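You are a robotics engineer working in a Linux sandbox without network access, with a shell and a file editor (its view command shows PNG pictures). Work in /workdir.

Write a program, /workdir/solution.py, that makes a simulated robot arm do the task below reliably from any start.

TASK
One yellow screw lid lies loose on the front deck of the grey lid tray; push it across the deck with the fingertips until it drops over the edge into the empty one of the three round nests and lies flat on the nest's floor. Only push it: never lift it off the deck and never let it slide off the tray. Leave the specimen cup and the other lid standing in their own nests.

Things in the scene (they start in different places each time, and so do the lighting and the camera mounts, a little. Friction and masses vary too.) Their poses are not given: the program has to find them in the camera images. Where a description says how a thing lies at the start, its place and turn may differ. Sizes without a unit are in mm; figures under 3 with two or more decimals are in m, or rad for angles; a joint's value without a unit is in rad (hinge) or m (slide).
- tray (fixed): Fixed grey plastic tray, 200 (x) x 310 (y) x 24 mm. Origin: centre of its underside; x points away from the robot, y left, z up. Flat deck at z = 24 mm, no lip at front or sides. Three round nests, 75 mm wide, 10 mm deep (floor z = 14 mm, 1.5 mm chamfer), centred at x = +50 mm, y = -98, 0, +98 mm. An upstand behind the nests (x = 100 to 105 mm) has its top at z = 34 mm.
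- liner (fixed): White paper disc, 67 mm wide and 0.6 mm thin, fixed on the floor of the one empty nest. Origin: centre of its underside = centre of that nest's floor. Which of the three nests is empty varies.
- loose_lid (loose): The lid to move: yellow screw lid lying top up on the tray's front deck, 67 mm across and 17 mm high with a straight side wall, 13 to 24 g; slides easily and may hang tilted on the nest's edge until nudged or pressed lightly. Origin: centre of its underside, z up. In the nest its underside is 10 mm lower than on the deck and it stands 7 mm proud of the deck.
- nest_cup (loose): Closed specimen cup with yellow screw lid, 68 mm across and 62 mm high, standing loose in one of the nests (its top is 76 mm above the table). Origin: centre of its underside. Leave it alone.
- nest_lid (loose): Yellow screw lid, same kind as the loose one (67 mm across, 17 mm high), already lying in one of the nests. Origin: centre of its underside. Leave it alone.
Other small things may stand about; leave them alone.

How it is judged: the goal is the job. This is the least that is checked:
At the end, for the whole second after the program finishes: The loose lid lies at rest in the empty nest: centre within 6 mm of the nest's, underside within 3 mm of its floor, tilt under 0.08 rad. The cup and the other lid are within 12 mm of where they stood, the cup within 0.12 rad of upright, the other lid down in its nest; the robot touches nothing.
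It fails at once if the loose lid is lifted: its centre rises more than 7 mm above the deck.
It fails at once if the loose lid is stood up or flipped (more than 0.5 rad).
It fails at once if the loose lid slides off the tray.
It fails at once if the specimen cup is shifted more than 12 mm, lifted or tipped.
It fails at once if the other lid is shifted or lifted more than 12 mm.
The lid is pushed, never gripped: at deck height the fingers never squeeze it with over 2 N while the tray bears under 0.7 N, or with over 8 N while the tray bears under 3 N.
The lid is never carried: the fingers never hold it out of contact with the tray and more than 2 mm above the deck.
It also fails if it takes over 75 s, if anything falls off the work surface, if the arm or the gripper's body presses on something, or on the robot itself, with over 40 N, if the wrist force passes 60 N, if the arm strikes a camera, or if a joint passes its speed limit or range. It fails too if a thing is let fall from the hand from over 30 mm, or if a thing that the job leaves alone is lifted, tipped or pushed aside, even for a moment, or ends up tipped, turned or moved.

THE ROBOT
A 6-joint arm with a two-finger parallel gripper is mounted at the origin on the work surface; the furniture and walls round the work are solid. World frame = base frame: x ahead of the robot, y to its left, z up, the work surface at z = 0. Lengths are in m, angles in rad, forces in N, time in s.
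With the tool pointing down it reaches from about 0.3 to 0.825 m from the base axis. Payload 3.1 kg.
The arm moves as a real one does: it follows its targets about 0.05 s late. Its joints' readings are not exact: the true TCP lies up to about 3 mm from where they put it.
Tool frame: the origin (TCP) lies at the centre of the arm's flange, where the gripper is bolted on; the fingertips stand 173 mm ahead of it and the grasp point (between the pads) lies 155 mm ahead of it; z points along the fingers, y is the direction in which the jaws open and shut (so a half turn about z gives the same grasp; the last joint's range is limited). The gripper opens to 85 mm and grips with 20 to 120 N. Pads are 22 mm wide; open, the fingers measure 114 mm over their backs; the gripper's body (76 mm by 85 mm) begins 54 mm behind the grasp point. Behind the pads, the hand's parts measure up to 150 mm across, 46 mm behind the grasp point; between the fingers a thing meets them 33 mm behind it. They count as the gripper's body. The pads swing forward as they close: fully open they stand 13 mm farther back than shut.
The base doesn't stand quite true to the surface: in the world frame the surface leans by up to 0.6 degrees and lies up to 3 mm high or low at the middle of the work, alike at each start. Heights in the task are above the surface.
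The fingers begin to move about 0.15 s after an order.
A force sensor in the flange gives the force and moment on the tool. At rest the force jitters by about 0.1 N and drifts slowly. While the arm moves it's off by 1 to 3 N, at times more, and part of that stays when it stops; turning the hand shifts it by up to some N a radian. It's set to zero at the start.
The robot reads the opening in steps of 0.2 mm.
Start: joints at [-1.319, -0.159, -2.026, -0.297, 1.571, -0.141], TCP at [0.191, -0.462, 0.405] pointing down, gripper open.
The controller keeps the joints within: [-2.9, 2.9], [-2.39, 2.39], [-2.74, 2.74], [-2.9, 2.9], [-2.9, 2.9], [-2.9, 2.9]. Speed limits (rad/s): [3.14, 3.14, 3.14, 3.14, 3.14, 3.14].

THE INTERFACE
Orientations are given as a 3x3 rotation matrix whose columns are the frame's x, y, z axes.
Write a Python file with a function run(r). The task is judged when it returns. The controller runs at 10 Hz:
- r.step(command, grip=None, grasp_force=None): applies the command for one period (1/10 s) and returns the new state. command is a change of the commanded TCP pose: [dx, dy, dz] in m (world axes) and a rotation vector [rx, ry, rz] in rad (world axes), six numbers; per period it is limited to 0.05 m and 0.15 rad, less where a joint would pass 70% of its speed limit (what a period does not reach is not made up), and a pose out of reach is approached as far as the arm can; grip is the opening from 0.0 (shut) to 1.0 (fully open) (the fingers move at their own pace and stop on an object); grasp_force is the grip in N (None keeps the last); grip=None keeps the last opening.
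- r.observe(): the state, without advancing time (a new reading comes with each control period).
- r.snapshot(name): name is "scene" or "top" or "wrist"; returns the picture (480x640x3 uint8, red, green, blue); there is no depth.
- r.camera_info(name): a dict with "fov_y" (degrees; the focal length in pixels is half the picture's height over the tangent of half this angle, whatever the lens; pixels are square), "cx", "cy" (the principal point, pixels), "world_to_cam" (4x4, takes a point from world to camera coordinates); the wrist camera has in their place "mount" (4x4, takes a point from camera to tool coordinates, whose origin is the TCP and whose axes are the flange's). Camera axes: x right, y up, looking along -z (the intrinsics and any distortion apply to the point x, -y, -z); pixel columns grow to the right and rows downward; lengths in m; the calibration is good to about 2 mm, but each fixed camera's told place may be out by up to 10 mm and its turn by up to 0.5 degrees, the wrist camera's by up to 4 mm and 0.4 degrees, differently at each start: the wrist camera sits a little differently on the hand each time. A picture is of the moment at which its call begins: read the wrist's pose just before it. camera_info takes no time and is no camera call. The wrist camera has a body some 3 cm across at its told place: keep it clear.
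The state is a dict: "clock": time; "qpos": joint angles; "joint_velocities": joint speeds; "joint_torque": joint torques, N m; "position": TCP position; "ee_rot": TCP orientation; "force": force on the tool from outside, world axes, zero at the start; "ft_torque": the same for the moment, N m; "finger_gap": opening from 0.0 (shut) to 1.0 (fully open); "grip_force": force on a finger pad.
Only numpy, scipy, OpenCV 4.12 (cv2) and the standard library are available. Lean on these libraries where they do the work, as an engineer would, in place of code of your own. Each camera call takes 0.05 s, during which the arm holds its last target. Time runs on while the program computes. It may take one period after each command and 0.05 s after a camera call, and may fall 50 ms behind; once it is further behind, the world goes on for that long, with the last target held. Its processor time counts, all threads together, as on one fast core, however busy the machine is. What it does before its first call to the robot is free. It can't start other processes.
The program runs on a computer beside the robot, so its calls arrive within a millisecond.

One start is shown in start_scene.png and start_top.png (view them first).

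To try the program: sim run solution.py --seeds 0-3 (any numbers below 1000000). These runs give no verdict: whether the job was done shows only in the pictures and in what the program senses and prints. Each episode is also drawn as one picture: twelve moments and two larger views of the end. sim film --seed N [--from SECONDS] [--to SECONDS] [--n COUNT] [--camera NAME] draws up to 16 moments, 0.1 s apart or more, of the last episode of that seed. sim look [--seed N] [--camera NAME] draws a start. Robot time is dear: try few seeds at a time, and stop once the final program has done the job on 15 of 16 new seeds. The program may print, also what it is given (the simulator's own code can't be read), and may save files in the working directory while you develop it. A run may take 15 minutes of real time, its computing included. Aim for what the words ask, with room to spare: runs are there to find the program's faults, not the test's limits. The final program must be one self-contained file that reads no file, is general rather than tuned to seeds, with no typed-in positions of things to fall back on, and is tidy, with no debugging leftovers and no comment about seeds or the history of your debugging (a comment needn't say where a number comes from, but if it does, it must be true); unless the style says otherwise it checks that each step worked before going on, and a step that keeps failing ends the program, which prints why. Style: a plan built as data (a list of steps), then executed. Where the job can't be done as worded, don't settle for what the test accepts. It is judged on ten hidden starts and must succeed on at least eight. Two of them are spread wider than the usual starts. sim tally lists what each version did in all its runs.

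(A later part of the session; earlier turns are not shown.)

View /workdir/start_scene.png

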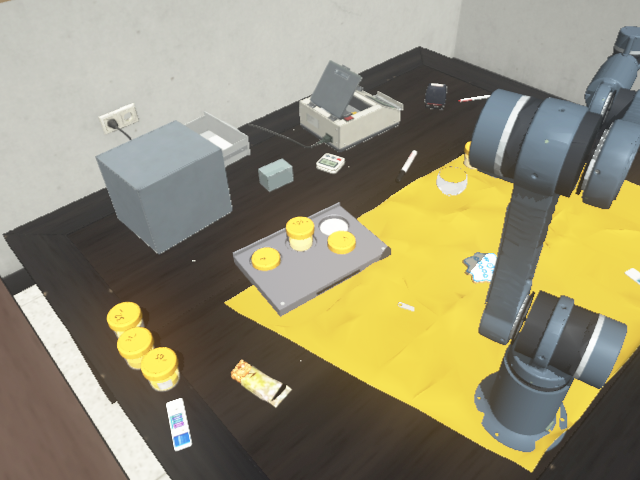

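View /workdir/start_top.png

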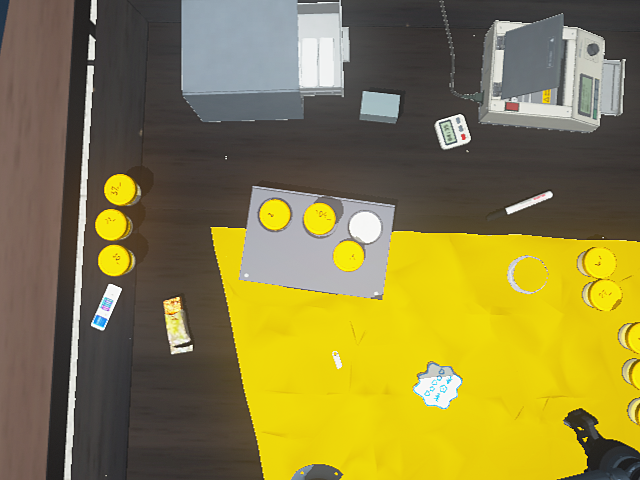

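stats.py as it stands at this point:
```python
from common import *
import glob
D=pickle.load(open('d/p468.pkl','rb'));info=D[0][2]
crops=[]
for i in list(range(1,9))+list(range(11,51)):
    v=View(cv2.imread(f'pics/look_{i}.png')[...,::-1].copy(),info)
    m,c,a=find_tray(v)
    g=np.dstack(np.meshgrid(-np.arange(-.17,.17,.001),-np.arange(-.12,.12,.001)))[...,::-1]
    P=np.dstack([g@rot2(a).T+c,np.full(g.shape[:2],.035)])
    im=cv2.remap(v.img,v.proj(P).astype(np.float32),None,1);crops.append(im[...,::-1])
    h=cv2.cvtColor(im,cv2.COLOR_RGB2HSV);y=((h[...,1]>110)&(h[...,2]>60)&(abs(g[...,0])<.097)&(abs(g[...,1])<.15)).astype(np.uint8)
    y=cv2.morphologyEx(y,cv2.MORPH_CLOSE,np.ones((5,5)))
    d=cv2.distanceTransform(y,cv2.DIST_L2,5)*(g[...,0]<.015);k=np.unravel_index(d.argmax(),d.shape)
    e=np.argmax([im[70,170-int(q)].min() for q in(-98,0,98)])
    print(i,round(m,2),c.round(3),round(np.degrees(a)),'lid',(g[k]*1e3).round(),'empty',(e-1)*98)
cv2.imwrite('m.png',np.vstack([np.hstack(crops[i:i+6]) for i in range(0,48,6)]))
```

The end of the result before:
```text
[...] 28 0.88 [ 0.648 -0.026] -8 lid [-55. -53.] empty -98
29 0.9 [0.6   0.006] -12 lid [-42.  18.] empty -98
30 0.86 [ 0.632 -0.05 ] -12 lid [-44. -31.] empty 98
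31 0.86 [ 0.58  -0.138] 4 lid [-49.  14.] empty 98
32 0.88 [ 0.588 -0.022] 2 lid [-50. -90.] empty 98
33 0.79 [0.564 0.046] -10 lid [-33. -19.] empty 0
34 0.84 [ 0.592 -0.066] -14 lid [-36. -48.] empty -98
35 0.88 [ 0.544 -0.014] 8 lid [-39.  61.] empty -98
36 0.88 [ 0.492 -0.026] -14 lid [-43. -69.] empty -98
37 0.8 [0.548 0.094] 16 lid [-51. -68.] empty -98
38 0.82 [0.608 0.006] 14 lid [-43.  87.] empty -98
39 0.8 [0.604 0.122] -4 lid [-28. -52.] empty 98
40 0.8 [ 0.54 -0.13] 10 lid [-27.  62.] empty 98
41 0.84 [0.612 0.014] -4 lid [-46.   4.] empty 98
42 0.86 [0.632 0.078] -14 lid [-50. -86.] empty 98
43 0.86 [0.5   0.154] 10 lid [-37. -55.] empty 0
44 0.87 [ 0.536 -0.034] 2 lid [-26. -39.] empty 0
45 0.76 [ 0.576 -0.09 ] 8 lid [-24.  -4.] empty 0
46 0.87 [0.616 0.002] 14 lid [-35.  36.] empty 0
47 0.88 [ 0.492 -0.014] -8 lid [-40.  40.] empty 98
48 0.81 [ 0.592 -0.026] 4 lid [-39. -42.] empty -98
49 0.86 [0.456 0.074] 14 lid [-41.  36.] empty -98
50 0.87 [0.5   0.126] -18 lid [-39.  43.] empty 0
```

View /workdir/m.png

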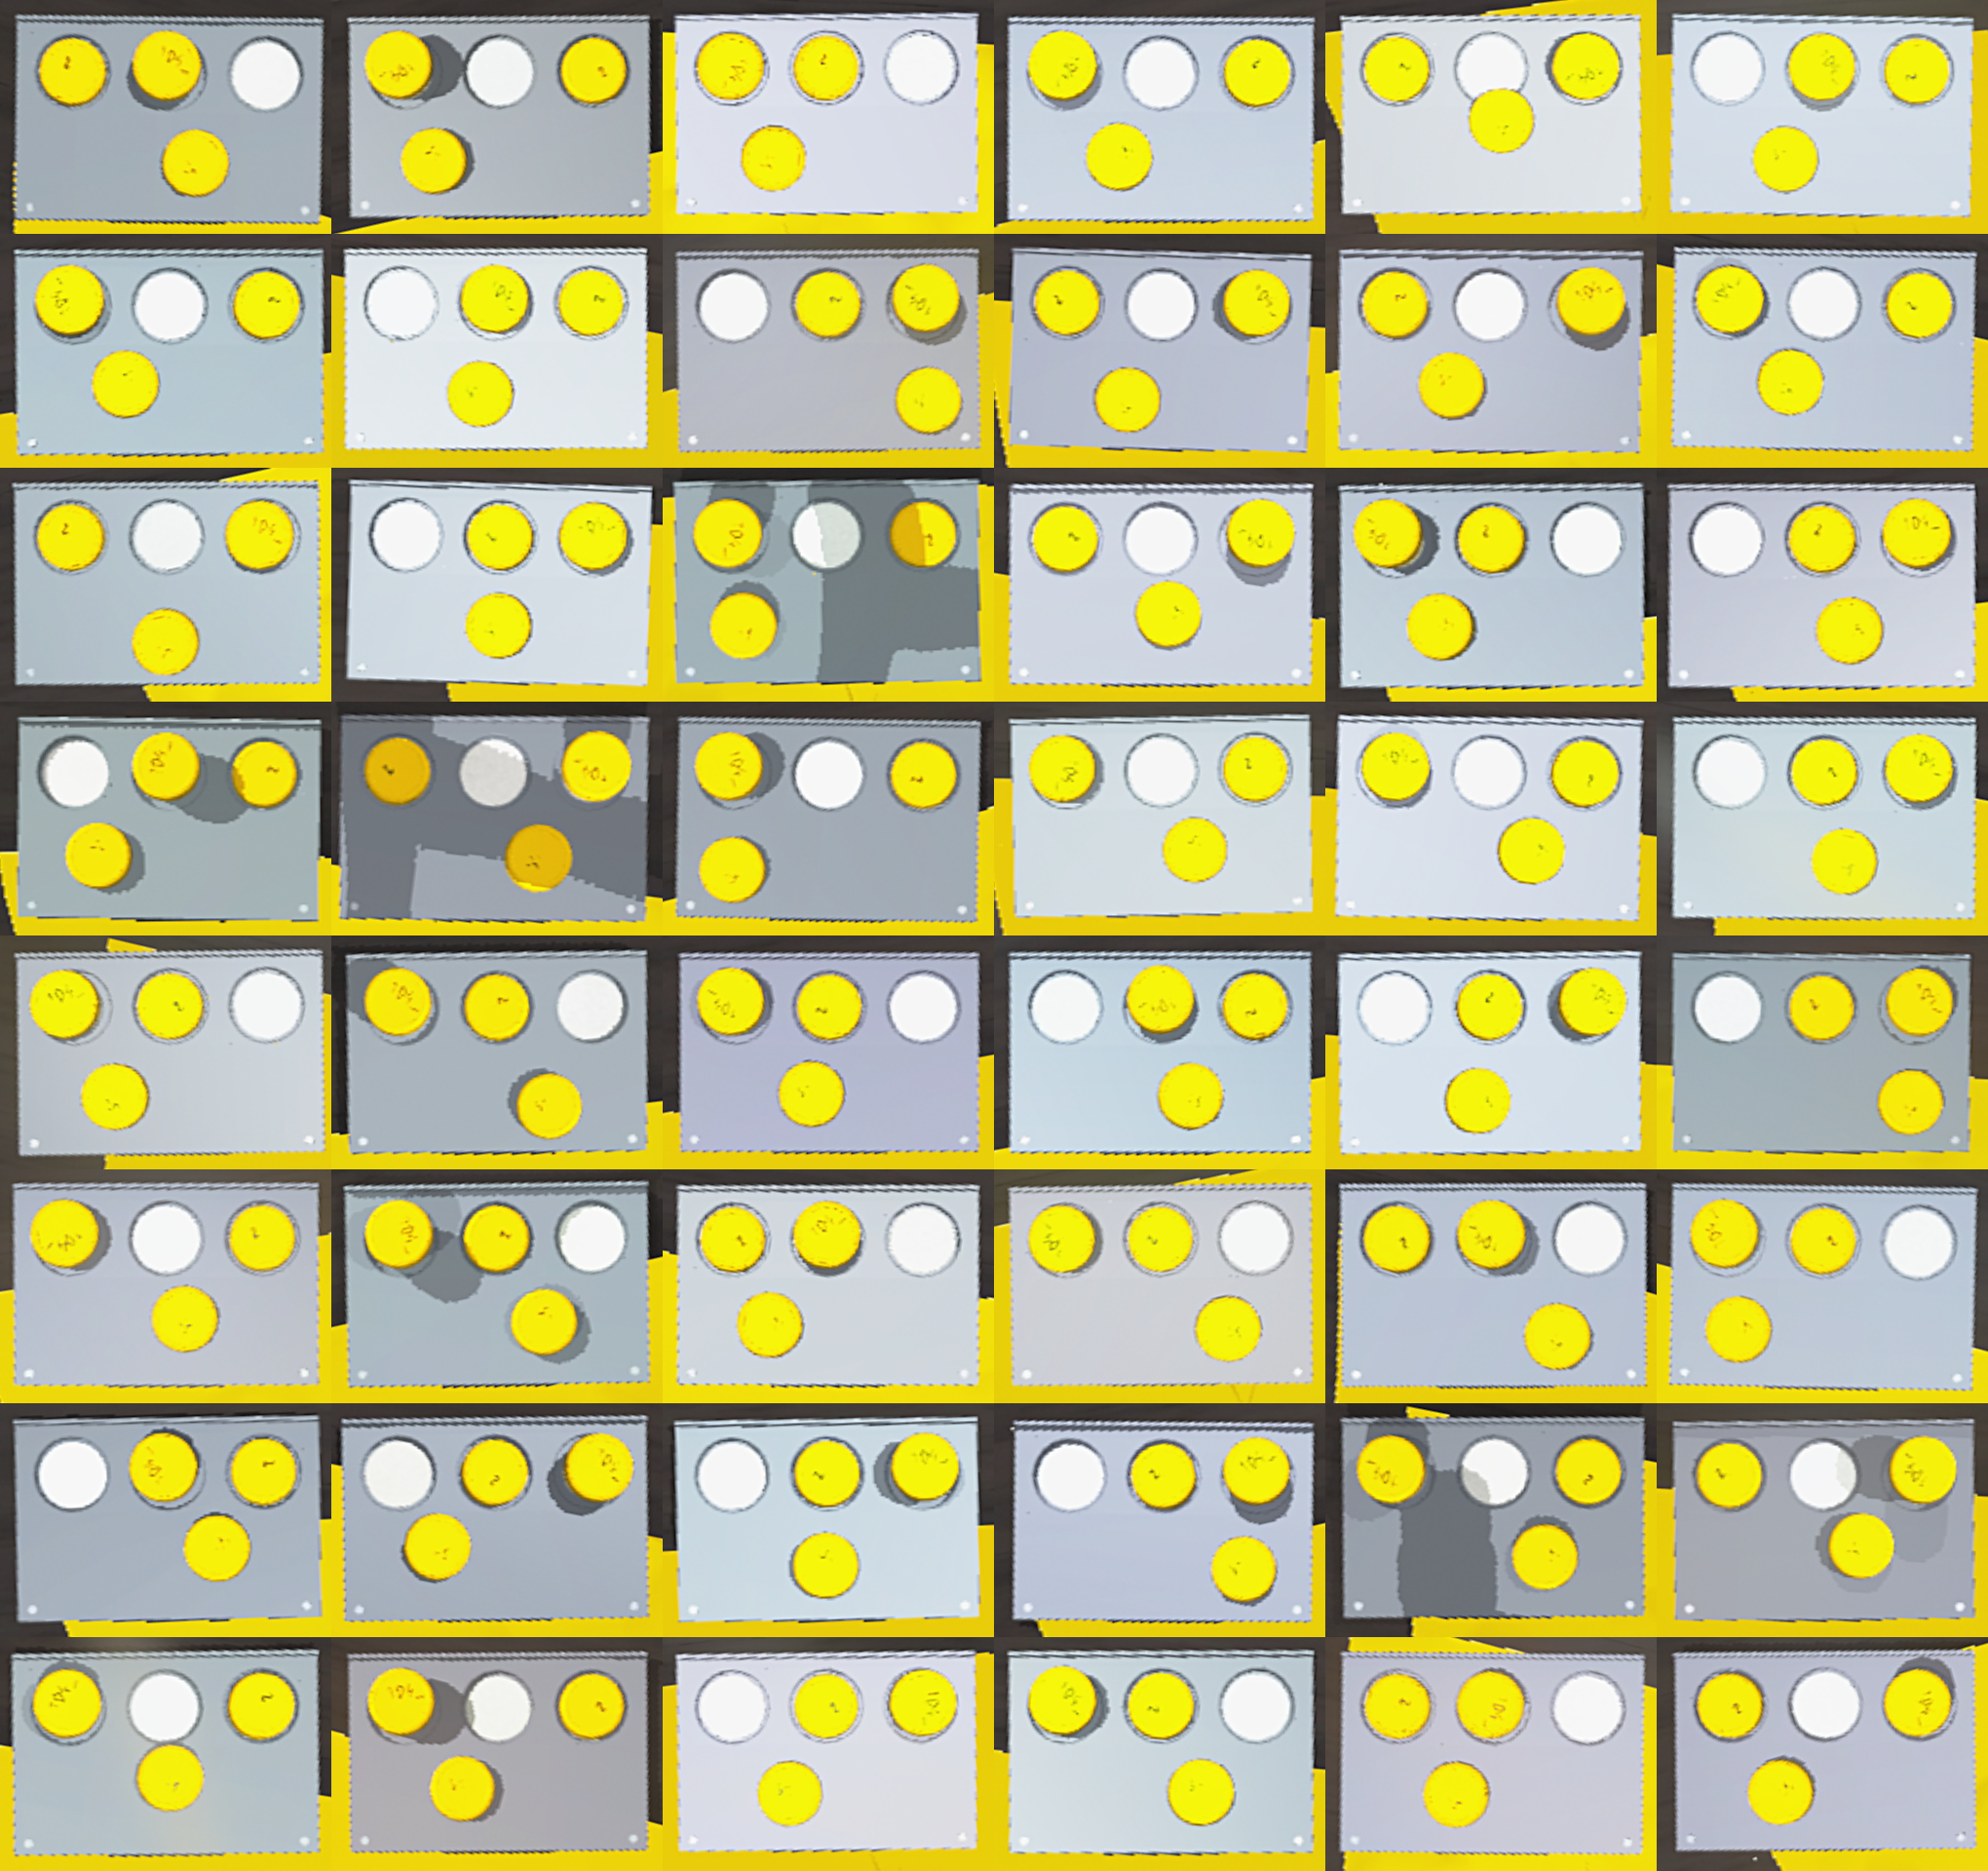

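```bash
cd /workdir; cat > solution.py <<'E'
"""Push the loose lid across the tray's deck into the empty nest.

The top camera finds the tray, the wrist camera measures what is on it, and a touch gives the
deck's height. The lid is then pushed in straight legs by the front edges of both fingertips,
held a little apart so that the lid centres itself between them. Units: m, rad, N, s.
"""
from collections import namedtuple

import cv2
import numpy as np
from scipy.optimize import least_squares
from scipy.sparse.csgraph import dijkstra
from scipy.spatial.transform import Rotation

# The tray, in its own frame.
TRAY_X = (-0.100, 0.105)
TRAY_HALF_Y = 0.155
DECK_Z = 0.024
NESTS = np.array([[0.05, -0.098], [0.05, 0.0], [0.05, 0.098]])
NEST_RADIUS = 0.0375
NEST_DEPTH = 0.010

# Round things: radius, and the heights between which the camera sees their outline.
Shape = namedtuple("Shape", "name radius top bottom yellow")
LOOSE_LID = Shape("loose lid", 0.0335, 0.039, 0.024, True)
NESTED_LID = Shape("nested lid", 0.0335, 0.029, 0.022, True)
CUP = Shape("cup", 0.034, 0.074, 0.060, True)
LINER = Shape("liner", 0.0335, 0.0146, 0.0146, False)

# The hand. Its x axis points along the push, so the wrist camera looks at the lid.
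FINGER_LENGTH = 0.173
FULL_GAP = 0.085
GAP = 0.028
PAD_HALF_WIDTH = 0.011
LID_AHEAD = PAD_HALF_WIDTH + np.sqrt(LOOSE_LID.radius ** 2 - (GAP / 2) ** 2)
HAND_HALF_SIZE = {  # (along, across) the push, up to the height of each thing
    LOOSE_LID: (0.012, GAP / 2 + 0.015),
    NESTED_LID: (0.012, GAP / 2 + 0.010),
    CUP: (0.018, GAP / 2 + 0.030),
}

# Heights of the fingertips above the deck.
PUSH_HEIGHT = 0.008
TRAVEL_HEIGHT = 0.075
SURVEY_HEIGHT = 0.165

RUN_UP = 0.009          # gap behind the lid as the fingers come down
AIM_DISTANCE = 0.045    # the last look at the nest is taken with the lid this far from it
OVERTRAVEL = 0.0015     # a tipping lid leans away from the fingers
MIN_CLEARANCE = 0.005
GOOD_CLEARANCE = 0.020

PERIOD = 0.1
TRAVEL_SPEED = 0.35
TURN_SPEED = 1.35
LOWER_SPEED = 0.09
PUSH_SPEED = 0.06
DROP_SPEED = 0.025
TOUCH_SPEED = 0.004
TOUCH_FORCE = 2.5
BLOCKED_FORCE = 8.0
ATTEMPTS = 3
LAST_ATTEMPT_START = 58.0

Step = namedtuple("Step", "name action args", defaults=[()])
Disc = namedtuple("Disc", "xy z support")


class StepFailed(Exception):
    """A step's check did not pass."""


def require(condition, why):
    if not condition:
        raise StepFailed(why)


def unit(yaw):
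    return np.array([np.cos(yaw), np.sin(yaw)])


def turn(yaw):
    return np.column_stack([unit(yaw), unit(yaw + np.pi / 2)])


def norm(v):
    return np.linalg.norm(v, axis=-1)


def grid(xs, ys):
    return np.dstack(np.meshgrid(xs, ys))


class Tray(namedtuple("Tray", "xy yaw")):
    def to_world(self, points):
        return np.asarray(points) @ turn(self.yaw).T + self.xy

    def to_local(self, points):
        return (np.asarray(points) - self.xy) @ turn(self.yaw)


# ---------------------------------------------------------------- vision

class View:
    """A picture with the pose of the camera that took it."""

    def __init__(self, image, info, cam_to_world):
        self.image = image
        focal = image.shape[0] / 2 / np.tan(np.radians(info["fov_y"]) / 2)
        self.matrix = np.array([[focal, 0, info["cx"]], [0, focal, info["cy"]], [0, 0, 1]])
        self.axes = cam_to_world[:3, :3] @ np.diag([1.0, -1.0, -1.0])
        self.eye = cam_to_world[:3, 3]

    def resample(self, xy, z):
        """The picture at a grid of points on the level z, and which of them are in sight."""
        rays = (np.dstack([xy, np.full(xy.shape[:2], z)]) - self.eye) @ self.axes @ self.matrix.T
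        pixels = (rays[..., :2] / rays[..., 2:]).astype(np.float32)
        in_sight = ((pixels > 1) & (pixels < np.array(self.image.shape[1::-1]) - 2)).all(axis=-1)
        return cv2.remap(self.image, pixels, None, cv2.INTER_LINEAR), in_sight


def yellowness(image):
    """From 0 for grey to 1 for the lids' yellow, in light or shade."""
    rgb = image.astype(np.float32)
    return np.clip((rgb[..., :2].mean(axis=-1) - rgb[..., 2]) / (rgb[..., 0] + 15), 0, 1)


def find_tray(view):
    """Match a grey rectangle of the tray's size against everything within the arm's reach."""
    cell, half = 0.004, 55
    xy = grid(np.arange(0.1, 1.05, cell), np.arange(-0.6, 0.6, cell))
    hsv = cv2.cvtColor(view.resample(xy, DECK_Z)[0], cv2.COLOR_RGB2HSV)
    grey = ((hsv[..., 1] < 70) & (hsv[..., 2] > 90)).astype(np.float32)
    span = np.arange(-half, half + 1) * cell
    matches = []
    for yaw in np.radians(np.arange(-60, 61)):
        local = grid(span, span) @ turn(yaw)
        x, y = local[..., 0], local[..., 1]
        outside = np.max([TRAY_X[0] - x, x - TRAY_X[1], np.abs(y) - TRAY_HALF_Y], axis=0)
        deck = (outside < 0) & (norm(local[:, :, None] - NESTS).min(axis=-1) > NEST_RADIUS)
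        border = (outside > 0) & (outside < 0.02)
        template = (deck / deck.sum() - border / border.sum()).astype(np.float32)
        _, score, _, (col, row) = cv2.minMaxLoc(cv2.matchTemplate(grey, template, cv2.TM_CCORR))
        matches.append((score, Tray(xy[row + half, col + half], yaw)))
    score, tray = max(matches, key=lambda match: match[0])
    require(score > 0.45, "the tray is not in the top camera's picture")
    return tray


def outline_points(view, shape, xy):
    """Edge points on the level of the shape's top, and their normals towards its inside."""
    image, usable = view.resample(xy, shape.top)
    yellow = yellowness(image)
    if shape.yellow:
        rgb = image.astype(np.float32)
        feature = np.clip(rgb[..., :2].mean(axis=-1) - rgb[..., 2], 0, None)
        shade = cv2.dilate(feature, np.ones((7, 7))) + 20
        feature = 200 * feature / shade * (cv2.dilate(yellow, np.ones((7, 7))) > 0.65)
    else:
        feature = image.mean(axis=-1).astype(np.float32)
        usable &= yellow < 0.3
    feature = cv2.GaussianBlur(feature, (0, 0), 1.2)
    dx, dy = cv2.spatialGradient(feature.astype(np.uint8))
    edges = cv2.Canny(dx, dy, *((60, 100) if shape.yellow else (10, 20)), L2gradient=True) > 0
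    edges &= cv2.erode(usable.astype(np.uint8), np.ones((9, 9))) > 0
    normals = np.column_stack([dx[edges], dy[edges]]).astype(float)
    return xy[edges], normals / norm(normals)[:, None]


def find_disc(view, shape, guess, within):
    """Fit the shape's outline near guess; its apparent size gives its height. None if unseen."""
    cell = 0.0005
    span = np.arange(-1, 1, cell / (within + 0.045)) * (within + 0.045)
    points, normals = outline_points(view, shape, guess + grid(span, span))
    if len(points) < 50:
        return None

    bins = np.arange(-within, within, 0.001)
    votes = np.histogram2d(*(points + shape.radius * normals - guess).T, bins=(bins, bins))[0]
    votes = cv2.GaussianBlur(votes, (0, 0), 2.0, borderType=cv2.BORDER_CONSTANT)
    centre = guess + bins[list(np.unravel_index(votes.argmax(), votes.shape))] + 0.0005

    # A ray that grazes the side wall touches it somewhere between its top and its bottom.
    eye, depth = view.eye[:2], view.eye[2] - shape.top
    drift = (points - eye) * (shape.top - shape.bottom) / depth

    def misfit(circle):
        offset = points - circle[:2]
        along = np.clip(-(offset * drift).sum(axis=1) / (norm(drift) ** 2 + 1e-12), 0, 1)
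        return norm(offset + along[:, None] * drift) - circle[2]

    circle = np.r_[centre, shape.radius]
    for band in (0.003, 0.0015, 0.001):
        inward = circle[:2] - points
        facing = (inward * normals).sum(axis=1) > 0.93 * norm(inward)
        keep = facing & (np.abs(misfit(circle)) < band)
        if keep.sum() < 50:
            return None
        circle = least_squares(lambda c: misfit(c)[keep], circle, loss="cauchy", f_scale=0.0004).x

    sectors = np.histogram(np.arctan2(*inward[keep].T), bins=36, range=(-np.pi, np.pi))[0]
    support = np.mean(sectors >= 4)
    scale = shape.radius / circle[2]
    if support < 0.4 or abs(scale - 1) > 0.12:
        return None
    return Disc(eye + (circle[:2] - eye) * scale, view.eye[2] - depth * scale, support)


def need_disc(view, shape, guess, within):
    disc = find_disc(view, shape, guess, within)
    require(disc is not None, f"the {shape.name} is not seen where it should be")
    return disc


def find_loose_lid(view, tray):
    """Fit the lid at the middle of the widest yellow patch in front of the nests."""
    local = grid(np.arange(TRAY_X[0], NESTS[0, 0], 0.002), np.arange(-0.15, 0.15, 0.002))
    xy = tray.to_world(local)
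    yellow = (yellowness(view.resample(xy, LOOSE_LID.top)[0]) > 0.6).astype(np.uint8)
    yellow = np.pad(cv2.morphologyEx(yellow, cv2.MORPH_CLOSE, np.ones((5, 5))), 1)
    width = cv2.distanceTransform(yellow, cv2.DIST_L2, 5)[1:-1, 1:-1]
    return need_disc(view, LOOSE_LID, xy[np.unravel_index(width.argmax(), width.shape)], 0.02)


def find_nest_contents(view, tray):
    """For the liner, the cup and the nested lid: (index of its nest, measured centre)."""
    found = {}
    for index, nest in enumerate(tray.to_world(NESTS)):
        fits = [(find_disc(view, shape, nest, 0.035), shape) for shape in (LINER, CUP, NESTED_LID)]
        fits = [(disc, shape) for disc, shape in fits
                if disc and abs(disc.z - shape.top) < 0.02 and norm(disc.xy - nest) < 0.035]
        require(fits, "cannot tell what is in a nest")
        disc, shape = max(fits, key=lambda fit: fit[0].support)
        found[shape] = index, disc.xy
    require(len(found) == 3, "the nests do not show one liner, one cup and one lid")
    return found


# ---------------------------------------------------------------- route

def box_distance(along, across, first, last, half_width):
    """Distance from a point to the box [first, last] x [-half_width, half_width]."""
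    return np.hypot(np.maximum(np.maximum(first - along, along - last), 0),
                    np.maximum(np.abs(across) - half_width, 0))


def plan_route(tray, lid, nest, obstacles):
    """The lid's waypoints to the nest: few straight legs, with room for the lid and the hand."""
    stops = grid(np.arange(-0.058, -0.005, 0.004), np.arange(-0.112, 0.113, 0.008)).reshape(-1, 2)
    nodes = np.vstack([lid, tray.to_world(stops), nest])
    legs = nodes[None] - nodes[:, None]
    length = norm(legs)
    ux, uy = np.moveaxis(legs, -1, 0) / np.maximum(length, 1e-9)

    def seen_from_legs(point):
        dx, dy = (point - nodes).T[..., None]
        return dx * ux + dy * uy, dy * ux - dx * uy

    clearance = np.full(length.shape, np.inf)
    for shape, centre in obstacles.items():
        along, across = seen_from_legs(centre)
        half_along, half_across = HAND_HALF_SIZE[shape]
        to_lid = box_distance(along, across, 0, length, 0) - LOOSE_LID.radius
        to_hand = box_distance(along, across, -LID_AHEAD - RUN_UP - half_along,
                               length - LID_AHEAD + half_along, half_across)
        clearance = np.minimum(clearance, np.minimum(to_lid, to_hand) - shape.radius)

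    off_nest = box_distance(*seen_from_legs(nest), 0, length, 0) > AIM_DISTANCE + 0.01
    off_nest[:, -1] = True
    outward = unit(np.arctan2(tray.xy[1], tray.xy[0]))
    wrist_reaches = ux * outward[0] + uy * outward[1] > np.cos(2.5)
    allowed = (clearance > MIN_CLEARANCE) & off_nest & wrist_reaches & (length > 0.02)
    cost = 0.15 + length + np.maximum(1 - clearance / GOOD_CLEARANCE, 0) ** 2
    total, previous = dijkstra(np.where(allowed, cost, 0), indices=0, return_predecessors=True)
    require(np.isfinite(total[-1]), "no route keeps clear of the cup and the other lid")
    route = [len(nodes) - 1]
    while route[-1] != 0:
        route.append(previous[route[-1]])
    return nodes[route[::-1]]


def free_deck_spot(tray, lid, obstacles):
    """A bare place on the deck, near the lid's way, for both fingertips to touch."""
    spots = grid(np.arange(-0.075, -0.03, 0.01), np.arange(-0.1, 0.101, 0.01)).reshape(-1, 2)
    free = np.ones(len(spots), bool)
    for shape, centre in {LOOSE_LID: lid, **obstacles}.items():
        half_along, half_across = HAND_HALF_SIZE[shape]
        distance = box_distance(*(tray.to_local(centre) - spots).T, -half_along, half_along, half_across)
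        free &= distance > shape.radius + GOOD_CLEARANCE
    require(free.any(), "no bare place on the deck to touch")
    return tray.to_world(min(spots[free], key=lambda spot: abs(spot[1])))


# ---------------------------------------------------------------- arm

class Arm:
    """Straight moves of the downward-pointing hand, and its cameras."""

    def __init__(self, robot):
        self.robot = robot
        self.state = robot.observe()
        self.camera_shift = np.zeros(2)
        self.adopt_measured_pose()

    def adopt_measured_pose(self):
        self.position = np.array(self.state["position"])
        self.rotation = Rotation.from_matrix(self.state["ee_rot"])

    @property
    def yaw(self):
        x_axis = self.rotation.as_matrix()[:, 0]
        return np.arctan2(x_axis[1], x_axis[0])

    @property
    def force(self):
        return np.array(self.state["force"])

    def step(self, shift=(0, 0, 0), twist=(0, 0, 0)):
        self.state = self.robot.step(np.r_[shift, twist], grip=GAP / FULL_GAP, grasp_force=20)
        self.position = self.position + shift
        self.rotation = Rotation.from_rotvec(twist) * self.rotation

    def glide(self, position, rotation, speed, guarded):
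        shift = position - self.position
        # Turns are taken about the outward heading, never through the last joint's limit.
        spin = np.arctan2(*rotation.as_matrix()[1::-1, 0]) - self.yaw
        level = (rotation * (Rotation.from_rotvec([0, 0, spin]) * self.rotation).inv()).as_rotvec()
        twist = level + [0, 0, spin]
        duration = max(norm(shift) / speed, norm(twist) / TURN_SPEED, 0.2)
        ramp = np.arange(1, np.ceil(duration / PERIOD) + 5)
        shares = np.minimum(np.minimum(ramp, ramp[::-1]), 5)
        resting = self.force
        for share in shares / shares.sum():
            self.step(shift * share, twist * share)
            require(not guarded or norm(self.force - resting) < BLOCKED_FORCE, "the hand is blocked")

    def settled(self):
        for _ in range(10):
            self.step()
            if norm(self.state["position"] - self.position) < 0.0007:
                return True
        return False

    def move(self, xy, z, yaw, speed, guarded=False):
        position = np.r_[xy, z]
        rotation = Rotation.from_euler("xz", [np.pi, yaw])
        for _ in range(3):
            self.glide(position, rotation, speed, guarded)
            if self.settled():
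                return
            self.adopt_measured_pose()
        raise StepFailed("the arm does not reach its target")

    def look(self, camera):
        self.step()
        info = self.robot.camera_info(camera)
        if camera == "wrist":
            tool = np.eye(4)
            tool[:3, :3], tool[:3, 3] = self.state["ee_rot"], self.state["position"]
            pose = tool @ info["mount"]
            pose[:2, 3] += turn(self.yaw) @ self.camera_shift
        else:
            pose = np.linalg.inv(info["world_to_cam"])
        return View(self.robot.snapshot(camera), info, pose)


# ---------------------------------------------------------------- steps

class Job:
    """What is known of the scene, and the steps that act on it."""

    def __init__(self, robot):
        self.arm = Arm(robot)
        self.deck_tcp_z = DECK_Z + FINGER_LENGTH
        self.tray = self.lid = self.nest = self.obstacles = None
        self.lid_z_on_deck = self.entry_yaw = None

    def travel(self, xy, yaw, height=TRAVEL_HEIGHT):
        self.arm.move(xy, self.deck_tcp_z + height, yaw, TRAVEL_SPEED)

    def set_height(self, height, speed, guarded):
        self.arm.move(self.arm.position[:2], self.deck_tcp_z + height, self.arm.yaw, speed, guarded)

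    def slide(self, xy, speed, guarded=True):
        self.arm.move(xy, self.arm.position[2], self.arm.yaw, speed, guarded)

    def locate_tray(self):
        self.tray = find_tray(self.arm.look("top"))

    def survey(self):
        self.travel(self.tray.to_world([-0.04, 0]), self.tray.yaw, SURVEY_HEIGHT)
        view = self.arm.look("wrist")
        found = find_nest_contents(view, self.tray)
        index, self.nest = found.pop(LINER)
        self.obstacles = {shape: centre for shape, (_, centre) in found.items()}
        self.tray = Tray(self.nest - turn(self.tray.yaw) @ NESTS[index], self.tray.yaw)
        self.lid = find_loose_lid(view, self.tray).xy

    def calibrate_camera(self):
        """See the lid from two headings: the camera's mounting error turns with the hand."""
        yaws = self.tray.yaw + np.array([-0.7, 0.7])
        seen = []
        for yaw in yaws:
            self.travel(self.lid - 0.06 * unit(yaw), yaw)
            seen.append(need_disc(self.arm.look("wrist"), LOOSE_LID, self.lid, 0.02))
        shift = np.linalg.solve(turn(yaws[0]) - turn(yaws[1]), seen[1].xy - seen[0].xy)
        require(norm(shift) < 0.01, "the two views of the lid disagree")
        self.arm.camera_shift = self.arm.camera_shift + shift
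        self.lid = seen[0].xy + turn(yaws[0]) @ shift
        self.lid_z_on_deck = (seen[0].z + seen[1].z) / 2
        correction = turn(self.tray.yaw) @ shift
        self.tray = Tray(self.tray.xy + correction, self.tray.yaw)
        self.nest = self.nest + correction
        self.obstacles = {shape: centre + correction for shape, centre in self.obstacles.items()}

    def touch_deck(self):
        arm = self.arm
        require(abs(arm.state["finger_gap"] * FULL_GAP - GAP) < 0.002, "the fingers are not at their gap")
        self.travel(free_deck_spot(self.tray, self.lid, self.obstacles), self.tray.yaw)
        self.set_height(0.010, LOWER_SPEED, True)
        readings = [arm.force[2]]
        while arm.position[2] > self.deck_tcp_z - 0.010:
            arm.step((0, 0, -TOUCH_SPEED * PERIOD))
            resting = np.median(readings[-8:])
            if arm.force[2] - resting > TOUCH_FORCE:
                arm.step()
                if arm.force[2] - resting > TOUCH_FORCE:
                    self.deck_tcp_z = arm.state["position"][2]
                    return
            readings.append(arm.force[2])
        raise StepFailed("the fingertips do not meet the deck")

    def rise(self):
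        self.set_height(TRAVEL_HEIGHT, TRAVEL_SPEED / 2, False)

    def get_behind(self, lid, yaw):
        self.travel(lid - (LID_AHEAD + RUN_UP) * unit(yaw), yaw)
        seen = need_disc(self.arm.look("wrist"), LOOSE_LID, lid, 0.02)
        require(norm(seen.xy - lid) < RUN_UP / 2, "the lid is not where the push starts")
        self.set_height(PUSH_HEIGHT, LOWER_SPEED, True)

    def push_to(self, goal):
        self.lid = goal
        self.slide(goal - LID_AHEAD * unit(self.arm.yaw), PUSH_SPEED)
        seen = need_disc(self.arm.look("wrist"), LOOSE_LID, goal, 0.02)
        require(norm(seen.xy - goal) < 0.005, "the lid did not follow the fingers")

    def aim(self):
        seen = need_disc(self.arm.look("wrist"), LINER, self.nest, 0.012)
        require(norm(seen.xy - self.nest) < 0.007, "the two views of the nest disagree")
        self.nest = seen.xy

    def push_in(self, overtravel):
        self.lid, self.entry_yaw = self.nest, self.arm.yaw
        self.slide(self.nest + (overtravel - LID_AHEAD) * unit(self.arm.yaw), DROP_SPEED)

    def back_off(self):
        if self.arm.position[2] < self.deck_tcp_z + 2 * PUSH_HEIGHT:
            self.slide(self.arm.position[:2] - 0.005 * unit(self.arm.yaw), PUSH_SPEED, guarded=False)
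        self.rise()

    def find_lid_again(self):
        self.travel(self.lid - 0.06 * unit(self.arm.yaw), self.arm.yaw)
        self.lid = need_disc(self.arm.look("wrist"), LOOSE_LID, self.lid, 0.05).xy

    def check_seated(self):
        seen = need_disc(self.arm.look("wrist"), LOOSE_LID._replace(top=NESTED_LID.top), self.nest, 0.025)
        offset, drop = norm(seen.xy - self.nest), self.lid_z_on_deck - seen.z
        result = f"the lid lies {offset * 1e3:.1f} mm from the nest's centre, {drop * 1e3:.1f} mm down"
        require(offset < 0.0055 and abs(drop - NEST_DEPTH) < 0.0025, result)
        print("Done:", result)


def preparation_plan(job):
    return [
        Step("locate the tray", job.locate_tray),
        Step("survey the tray", job.survey),
        Step("calibrate the wrist camera", job.calibrate_camera),
        Step("touch the deck", job.touch_deck),
        Step("rise from the deck", job.rise),
    ]


def pushing_plan(job, attempt):
    """The steps that take the lid from where it was last seen into the nest."""
    finish = [
        Step("push the lid over the edge", job.push_in, (OVERTRAVEL + 0.001 * attempt,)),
        Step("back off", job.back_off),
        Step("check that the lid is seated", job.check_seated),
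    ]
    if job.entry_yaw is not None and norm(job.nest - job.lid) < 0.025:
        return [Step("get behind the hanging lid", job.get_behind, (job.lid, job.entry_yaw))] + finish

    route = plan_route(job.tray, job.lid, job.nest, job.obstacles)
    steps = []
    for leg, (start, end) in enumerate(zip(route, route[1:]), 1):
        yaw = np.arctan2(*(end - start)[::-1])
        steps.append(Step("get behind the lid", job.get_behind, (start, yaw)))
        if leg < len(route) - 1:
            steps += [Step("push the lid along the deck", job.push_to, (end,)),
                      Step("back off", job.back_off)]
        elif norm(end - start) > AIM_DISTANCE:
            steps += [Step("push the lid up to the nest", job.push_to, (end - AIM_DISTANCE * unit(yaw),)),
                      Step("aim at the nest", job.aim)]
    return steps + finish


def recovery_plan(job):
    return [Step("back off", job.back_off), Step("find the lid again", job.find_lid_again)]


def execute(plan):
    for step in plan:
        try:
            step.action(*step.args)
        except StepFailed as failure:
            raise StepFailed(f"{step.name}: {failure}") from None


def push_lid_home(job):
    for attempt in range(ATTEMPTS):
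        try:
            return execute(pushing_plan(job, attempt))
        except StepFailed as failure:
            print(f"Attempt {attempt + 1} failed: {failure}")
        execute(recovery_plan(job))
        require(job.arm.state["clock"] < LAST_ATTEMPT_START, "no time is left for another attempt")
    raise StepFailed(f"the lid is not seated after {ATTEMPTS} attempts")


def run(r):
    job = Job(r)
    try:
        execute(preparation_plan(job))
        push_lid_home(job)
    except StepFailed as failure:
        print("Stopped:", failure)
        job.rise()
E
cat > t1.py <<'E'
from solution import *
import pickle,time
np.set_printoptions(precision=4,suppress=True)
def mk(d):
    n,img,info,st=d
    if n=='wrist':
        T=np.eye(4);T[:3,:3]=st['ee_rot'];T[:3,3]=st['position'];return View(img,info,T@info['mount'])
    return View(img,info,np.linalg.inv(info['world_to_cam']))
if __name__=='__main__':
  D=pickle.load(open('d/p468.pkl','rb'))
  t=time.time();tray=find_tray(mk(D[0]));print(tray,time.time()-t)
  v=mk(D[2]);t=time.time();f=find_nest_contents(v,tray);print(f,time.time()-t);lid=find_loose_lid(v,tray);print(lid)
  for d in D[2:9]:
    v=mk(d);print()
    for s,g in [(k,x[1]) for k,x in f.items()]+[(LOOSE_LID,lid.xy)]: print(s.name,find_disc(v,s,g,.02))
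  tr=Tray(np.array([.55,0]),0.)
  for l,e,c in [((-.05,-.102),2,0),((-.028,-.052),2,1),((-.033,-.045),2,0),((-.04,.04),1,2),((-.004,-.01),1,0),((-.04,0),0,1),((-.065,.11),0,1)]:
    N=tr.to_world(NESTS);t=time.time()
    try:print(l,e,c,tr.to_local(plan_route(tr,tr.to_world(l),N[e],{CUP:N[c],NESTED_LID:N[3-e-c]})).tolist(),time.time()-t)
    except StepFailed as x:print(l,x)
E
python3 t1.py
```

```text
Tray(xy=array([0.468, 0.064]), yaw=np.float64(-0.13962634015954636)) 0.4971189498901367
{Shape(name='cup', radius=0.034, top=0.074, bottom=0.06, yellow=True): (0, array([ 0.5112, -0.0456])), Shape(name='liner', radius=0.0335, top=0.0146, bottom=0.0146, yellow=False): (1, array([0.5231, 0.0533])), Shape(name='nested lid', radius=0.0335, top=0.029, bottom=0.022, yellow=True): (2, array([0.5359, 0.149 ]))} 0.37542128562927246
Disc(xy=array([0.4678, 0.0504]), z=np.float64(0.027014509651642427), support=np.float64(1.0))

cup Disc(xy=array([ 0.5112, -0.0456]), z=np.float64(0.0629468286061467), support=np.float64(0.9166666666666666))
liner Disc(xy=array([0.523 , 0.0533]), z=np.float64(0.015705665391056), support=np.float64(0.6944444444444444))
nested lid Disc(xy=array([0.5359, 0.1489]), z=np.float64(0.027491158794008208), support=np.float64(0.7777777777777778))
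loose lid Disc(xy=array([0.4679, 0.0504]), z=np.float64(0.027025641899066144), support=np.float64(1.0))

cup Disc(xy=array([ 0.511 , -0.0452]), z=np.float64(0.06532049137107651), support=np.float64(0.8055555555555556))
liner Disc(xy=array([0.5232, 0.0536]), z=np.float64(0.013123096731208317), support=np.float64(0.75))
nested lid Disc(xy=array([0.5356, 0.1488]), z=np.float64(0.02725363881242529), support=np.float64(0.8055555555555556))
loose lid Disc(xy=array([0.4677, 0.0505]), z=np.float64(0.02942318999218904), support=np.float64(1.0))

cup None
liner Disc(xy=array([0.5218, 0.0587]), z=np.float64(0.015167835191970624), support=np.float64(0.75))
nested lid Disc(xy=array([0.5365, 0.1561]), z=np.float64(0.01865604415126601), support=np.float64(1.0))
loose lid Disc(xy=array([0.4666, 0.0533]), z=np.float64(0.029946747245944955), support=np.float64(0.9166666666666666))

cup Disc(xy=array([ 0.5079, -0.045 ]), z=np.float64(0.06468712060268167), support=np.float64(0.9722222222222222))
liner Disc(xy=array([0.5188, 0.0524]), z=np.float64(0.013632459245615458), support=np.float64(0.6666666666666666))
nested lid None
loose lid Disc(xy=array([0.4647, 0.0515]), z=np.float64(0.027861150468905832), support=np.float64(1.0))

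cup None
liner Disc(xy=array([0.5225, 0.0549]), z=np.float64(0.013382076128080539), support=np.float64(0.8055555555555556))
nested lid Disc(xy=array([0.536 , 0.1523]), z=np.float64(0.018033636631346328), support=np.float64(1.0))
loose lid Disc(xy=array([0.4662, 0.0494]), z=np.float64(0.030908072865906633), support=np.float64(1.0))

cup Disc(xy=array([ 0.5113, -0.0428]), z=np.float64(0.06358032558815069), support=np.float64(1.0))
liner Disc(xy=array([0.5239, 0.0534]), z=np.float64(0.011523702963361138), support=np.float64(0.7777777777777778))
nested lid Disc(xy=array([0.5371, 0.1481]), z=np.float64(0.024559070589258214), support=np.float64(0.4722222222222222))
loose lid Disc(xy=array([0.468 , 0.0527]), z=np.float64(0.029805895046415426), support=np.float64(1.0))

cup None
liner None
nested lid None
loose lid Disc(xy=array([0.4694, 0.0532]), z=np.float64(0.031244588132295303), support=np.float64(0.6666666666666666))
(-0.05, -0.102) 2 0 [[-0.050000000000000044, -0.102], [-0.030000000000000027, 0.05599999999999987], [0.050000000000000044, 0.098]] 0.12753677368164062
(-0.028, -0.052) 2 1 [[-0.028000000000000025, -0.052], [-0.057999999999999996, 0.08799999999999984], [0.050000000000000044, 0.098]] 0.04971194267272949
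(-0.033, -0.045) 2 0 [[-0.03300000000000003, -0.045], [-0.018000000000000016, 0.08799999999999984], [0.050000000000000044, 0.098]] 0.04826664924621582
(-0.04, 0.04) 1 2 [[-0.040000000000000036, 0.04], [-0.006000000000000005, 0.007999999999999896], [0.050000000000000044, 3.061616997868386e-18]] 0.04802370071411133
(-0.004, -0.01) 1 0 [[-0.0040000000000000036, -0.01], [0.050000000000000044, 3.061616997868386e-18]] 0.04862523078918457
(-0.04, 0) 0 1 [[-0.040000000000000036, -2.4492935982947087e-18], [-0.038000000000000034, -0.08800000000000002], [0.050000000000000044, -0.098]] 0.0488889217376709
(-0.065, 0.11) 0 1 [[-0.065, 0.11], [-0.038000000000000034, -0.08800000000000002], [0.050000000000000044, -0.098]] 0.048493385314941406
```

```bash
cd /workdir; cat > t2.py <<'E'
from t1 import *
D=pickle.load(open('d/p468.pkl','rb'))
out=[]
for k in (2,3,6,8):
    v=mk(D[k]);sp=np.arange(-.05,.05,.0005);g=np.array([.4677,.0505]);xy=g+grid(sp,sp)
    im=v.resample(xy,LOOSE_LID.top)[0];p,n=outline_points(v,LOOSE_LID,xy)
    big=cv2.resize(im,None,fx=4,fy=4)
    for q in ((p-xy[0,0])/.0005*4+1.5).astype(int):cv2.circle(big,tuple(map(int,q)),1,(255,0,0),-1)
    out.append(big[...,::-1])
cv2.imwrite('m.png',np.vstack([np.hstack(out[:2]),np.hstack(out[2:])]))
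print(D[3][1][186,265:277],D[8][1][130,108:140])
E
python3 t2.py
```

View /workdir/m.png

```text
[[ 89  90  91]
 [ 88  90  90]
 [ 87  89  90]
 [ 98  92  84]
 [125 103  61]
 [158 120  27]
 [178 132   0]
 [184 137   0]
 [185 139   0]
 [191 140   0]
 [197 145   0]
 [206 162   0]] [[244 236   0]
 [244 230   0]
 [244 223   0]
 [244 212   0]
 [241 195   0]
 [231 176   0]
 [205 151   0]
 [166 123   0]
 [132  99   0]
 [118  88   0]
 [114  86   0]
 [113  84   0]
 [114  85   0]
 [113  85   1]
 [114  85   0]
 [113  84   0]
 [112  84   0]
 [114  84   0]
 [111  83   0]
 [112  83   0]
 [112  84   2]
 [112  83   0]
 [111  81   0]
 [112  85  22]
 [125 106  74]
 [152 144 129]
 [164 162 158]
 [165 166 166]
 [165 165 166]
 [164 165 166]
 [167 167 168]
 [174 175 175]]
```

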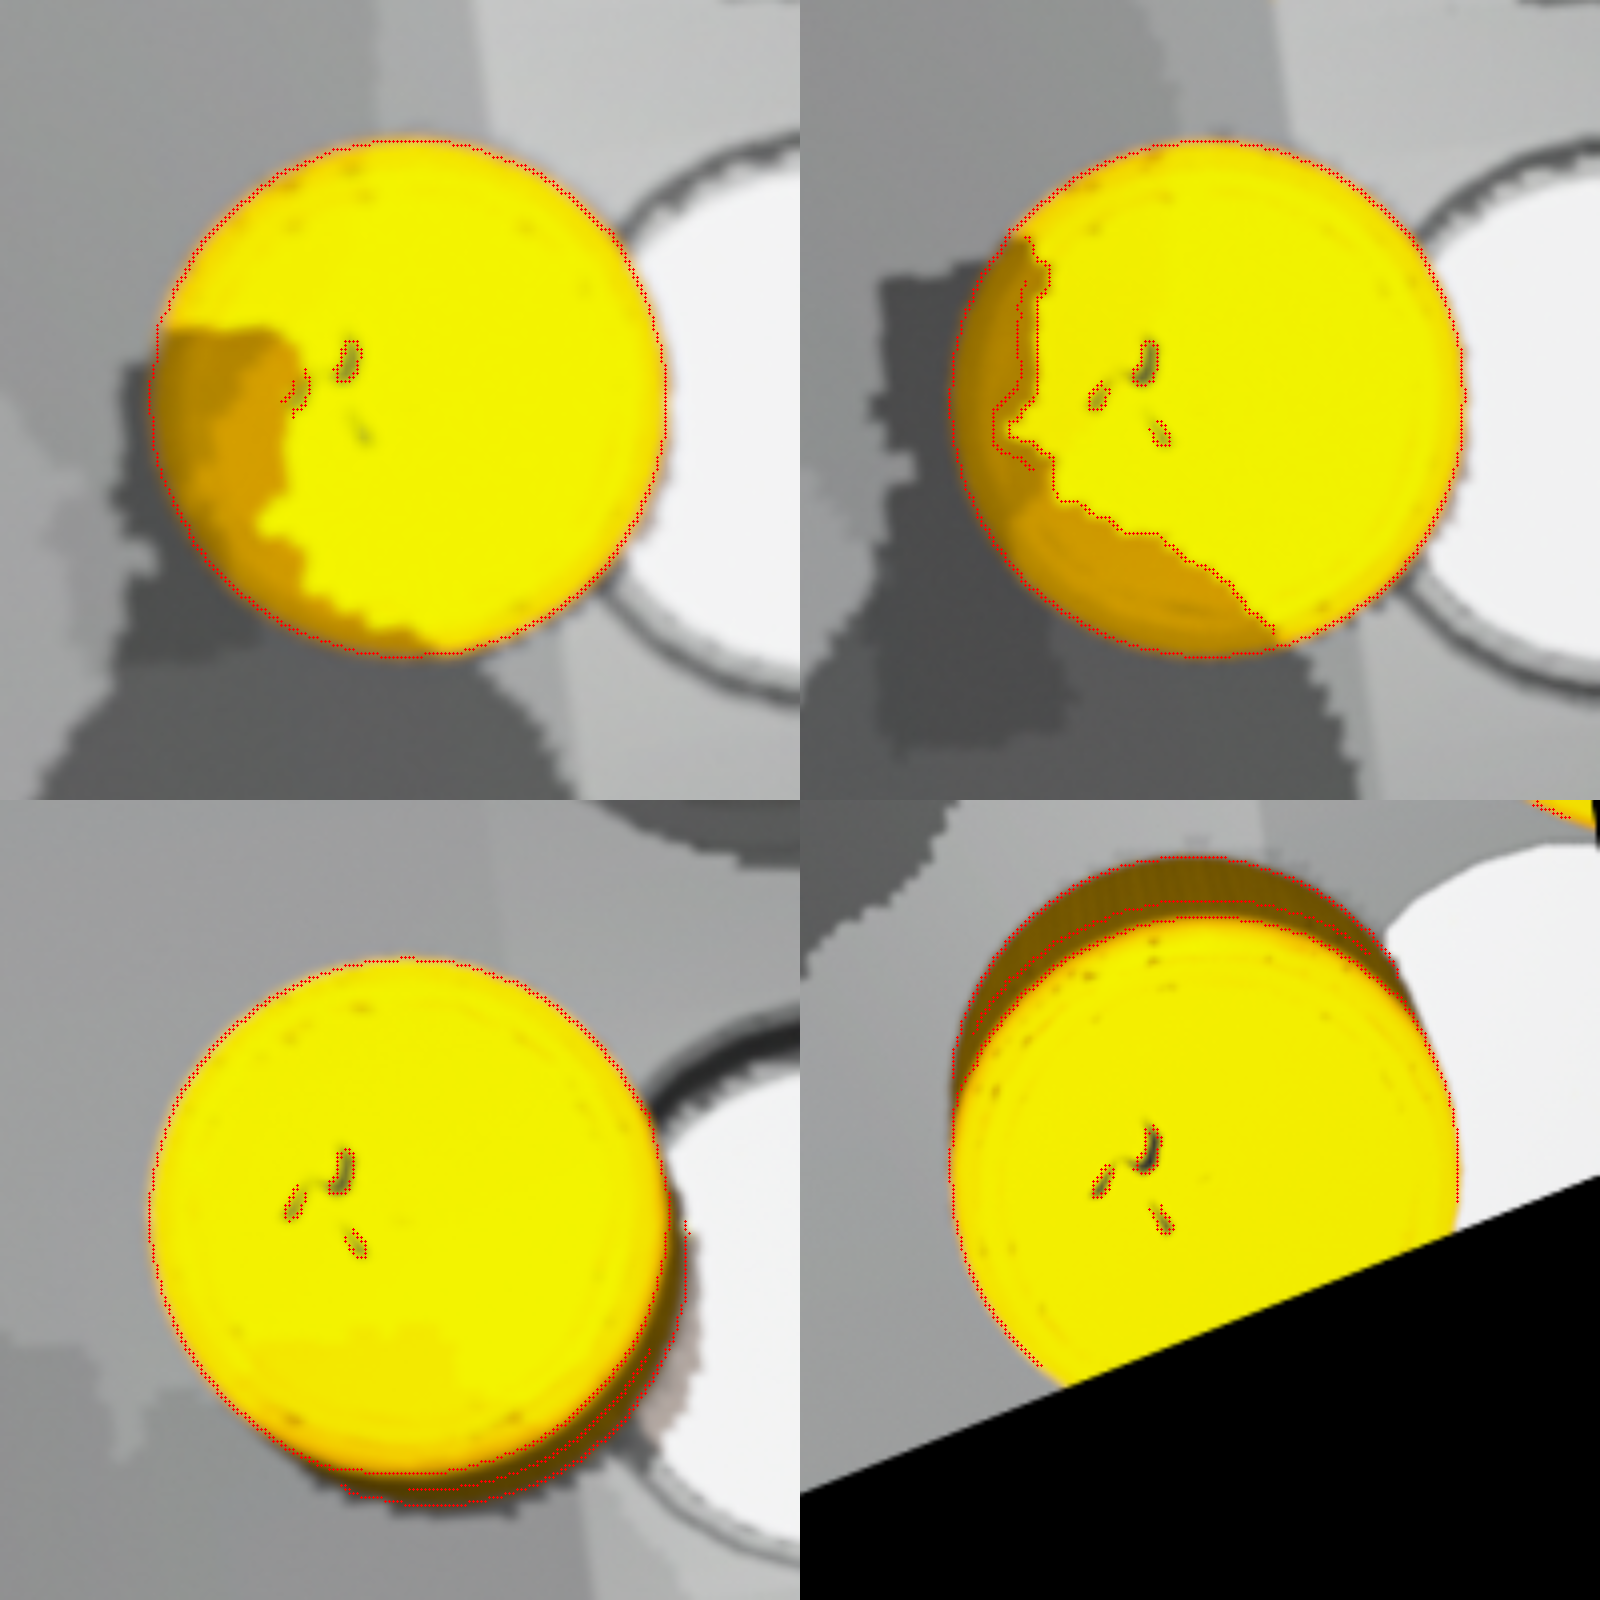

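```bash
cd /workdir; python3 - <<'E'
s=open('solution.py').read()
a=s.index("        rgb = image.astype(np.float32)\n        feature = np.clip");b=s.index("    else:\n        feature = image.mean")
s=s[:a]+"        feature = 200 * yellow\n"+s[b:]
open('solution.py','w').write(s)
E
python3 t1.py | head -42
```

```text
Tray(xy=array([0.468, 0.064]), yaw=np.float64(-0.13962634015954636)) 0.5893518924713135
{Shape(name='cup', radius=0.034, top=0.074, bottom=0.06, yellow=True): (0, array([ 0.5116, -0.0466])), Shape(name='liner', radius=0.0335, top=0.0146, bottom=0.0146, yellow=False): (1, array([0.5231, 0.0533])), Shape(name='nested lid', radius=0.0335, top=0.029, bottom=0.022, yellow=True): (2, array([0.5364, 0.1503]))} 0.45937061309814453
Disc(xy=array([0.4679, 0.0504]), z=np.float64(0.02839728938203334), support=np.float64(1.0))

cup Disc(xy=array([ 0.5116, -0.0466]), z=np.float64(0.06111042158425706), support=np.float64(1.0))
liner Disc(xy=array([0.523 , 0.0533]), z=np.float64(0.015705665391056), support=np.float64(0.6944444444444444))
nested lid Disc(xy=array([0.5364, 0.1503]), z=np.float64(0.025805334432979665), support=np.float64(0.9444444444444444))
loose lid Disc(xy=array([0.4679, 0.0504]), z=np.float64(0.028382695850387607), support=np.float64(1.0))

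cup Disc(xy=array([ 0.5113, -0.0459]), z=np.float64(0.06459066866569071), support=np.float64(0.8611111111111112))
liner Disc(xy=array([0.5232, 0.0536]), z=np.float64(0.013123096731208317), support=np.float64(0.75))
nested lid Disc(xy=array([0.5356, 0.1491]), z=np.float64(0.027439001327559), support=np.float64(0.8888888888888888))
loose lid Disc(xy=array([0.4677, 0.0506]), z=np.float64(0.030245288736641673), support=np.float64(1.0))

cup None
liner Disc(xy=array([0.5218, 0.0587]), z=np.float64(0.015167835191970624), support=np.float64(0.75))
nested lid Disc(xy=array([0.5362, 0.1558]), z=np.float64(0.020453990407830996), support=np.float64(1.0))
loose lid Disc(xy=array([0.4664, 0.0532]), z=np.float64(0.03005272767257089), support=np.float64(0.9166666666666666))

cup Disc(xy=array([ 0.5082, -0.0451]), z=np.float64(0.06448761876325723), support=np.float64(1.0))
liner Disc(xy=array([0.5188, 0.0524]), z=np.float64(0.013632459245615458), support=np.float64(0.6666666666666666))
nested lid None
loose lid Disc(xy=array([0.4644, 0.0509]), z=np.float64(0.029726820439206963), support=np.float64(1.0))

cup None
liner Disc(xy=array([0.5225, 0.0549]), z=np.float64(0.013382076128080539), support=np.float64(0.8055555555555556))
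nested lid Disc(xy=array([0.536 , 0.1523]), z=np.float64(0.01848842919460328), support=np.float64(1.0))
loose lid Disc(xy=array([0.466 , 0.0492]), z=np.float64(0.03077190544650696), support=np.float64(1.0))

cup Disc(xy=array([ 0.5113, -0.0429]), z=np.float64(0.06422328249662648), support=np.float64(1.0))
liner Disc(xy=array([0.5239, 0.0534]), z=np.float64(0.011523702963361138), support=np.float64(0.7777777777777778))
nested lid None
loose lid Disc(xy=array([0.468 , 0.0526]), z=np.float64(0.030257835138507827), support=np.float64(1.0))

cup None
liner None
nested lid None
loose lid Disc(xy=array([0.4694, 0.053 ]), z=np.float64(0.03165500256745257), support=np.float64(0.6666666666666666))
(-0.05, -0.102) 2 0 [[-0.050000000000000044, -0.102], [-0.030000000000000027, 0.05599999999999987], [0.050000000000000044, 0.098]] 0.09528112411499023
(-0.028, -0.052) 2 1 [[-0.028000000000000025, -0.052], [-0.057999999999999996, 0.08799999999999984], [0.050000000000000044, 0.098]] 0.0472412109375
(-0.033, -0.045) 2 0 [[-0.03300000000000003, -0.045], [-0.018000000000000016, 0.08799999999999984], [0.050000000000000044, 0.098]] 0.04823565483093262
(-0.04, 0.04) 1 2 [[-0.040000000000000036, 0.04], [-0.006000000000000005, 0.007999999999999896], [0.050000000000000044, 3.061616997868386e-18]] 0.04555201530456543
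```

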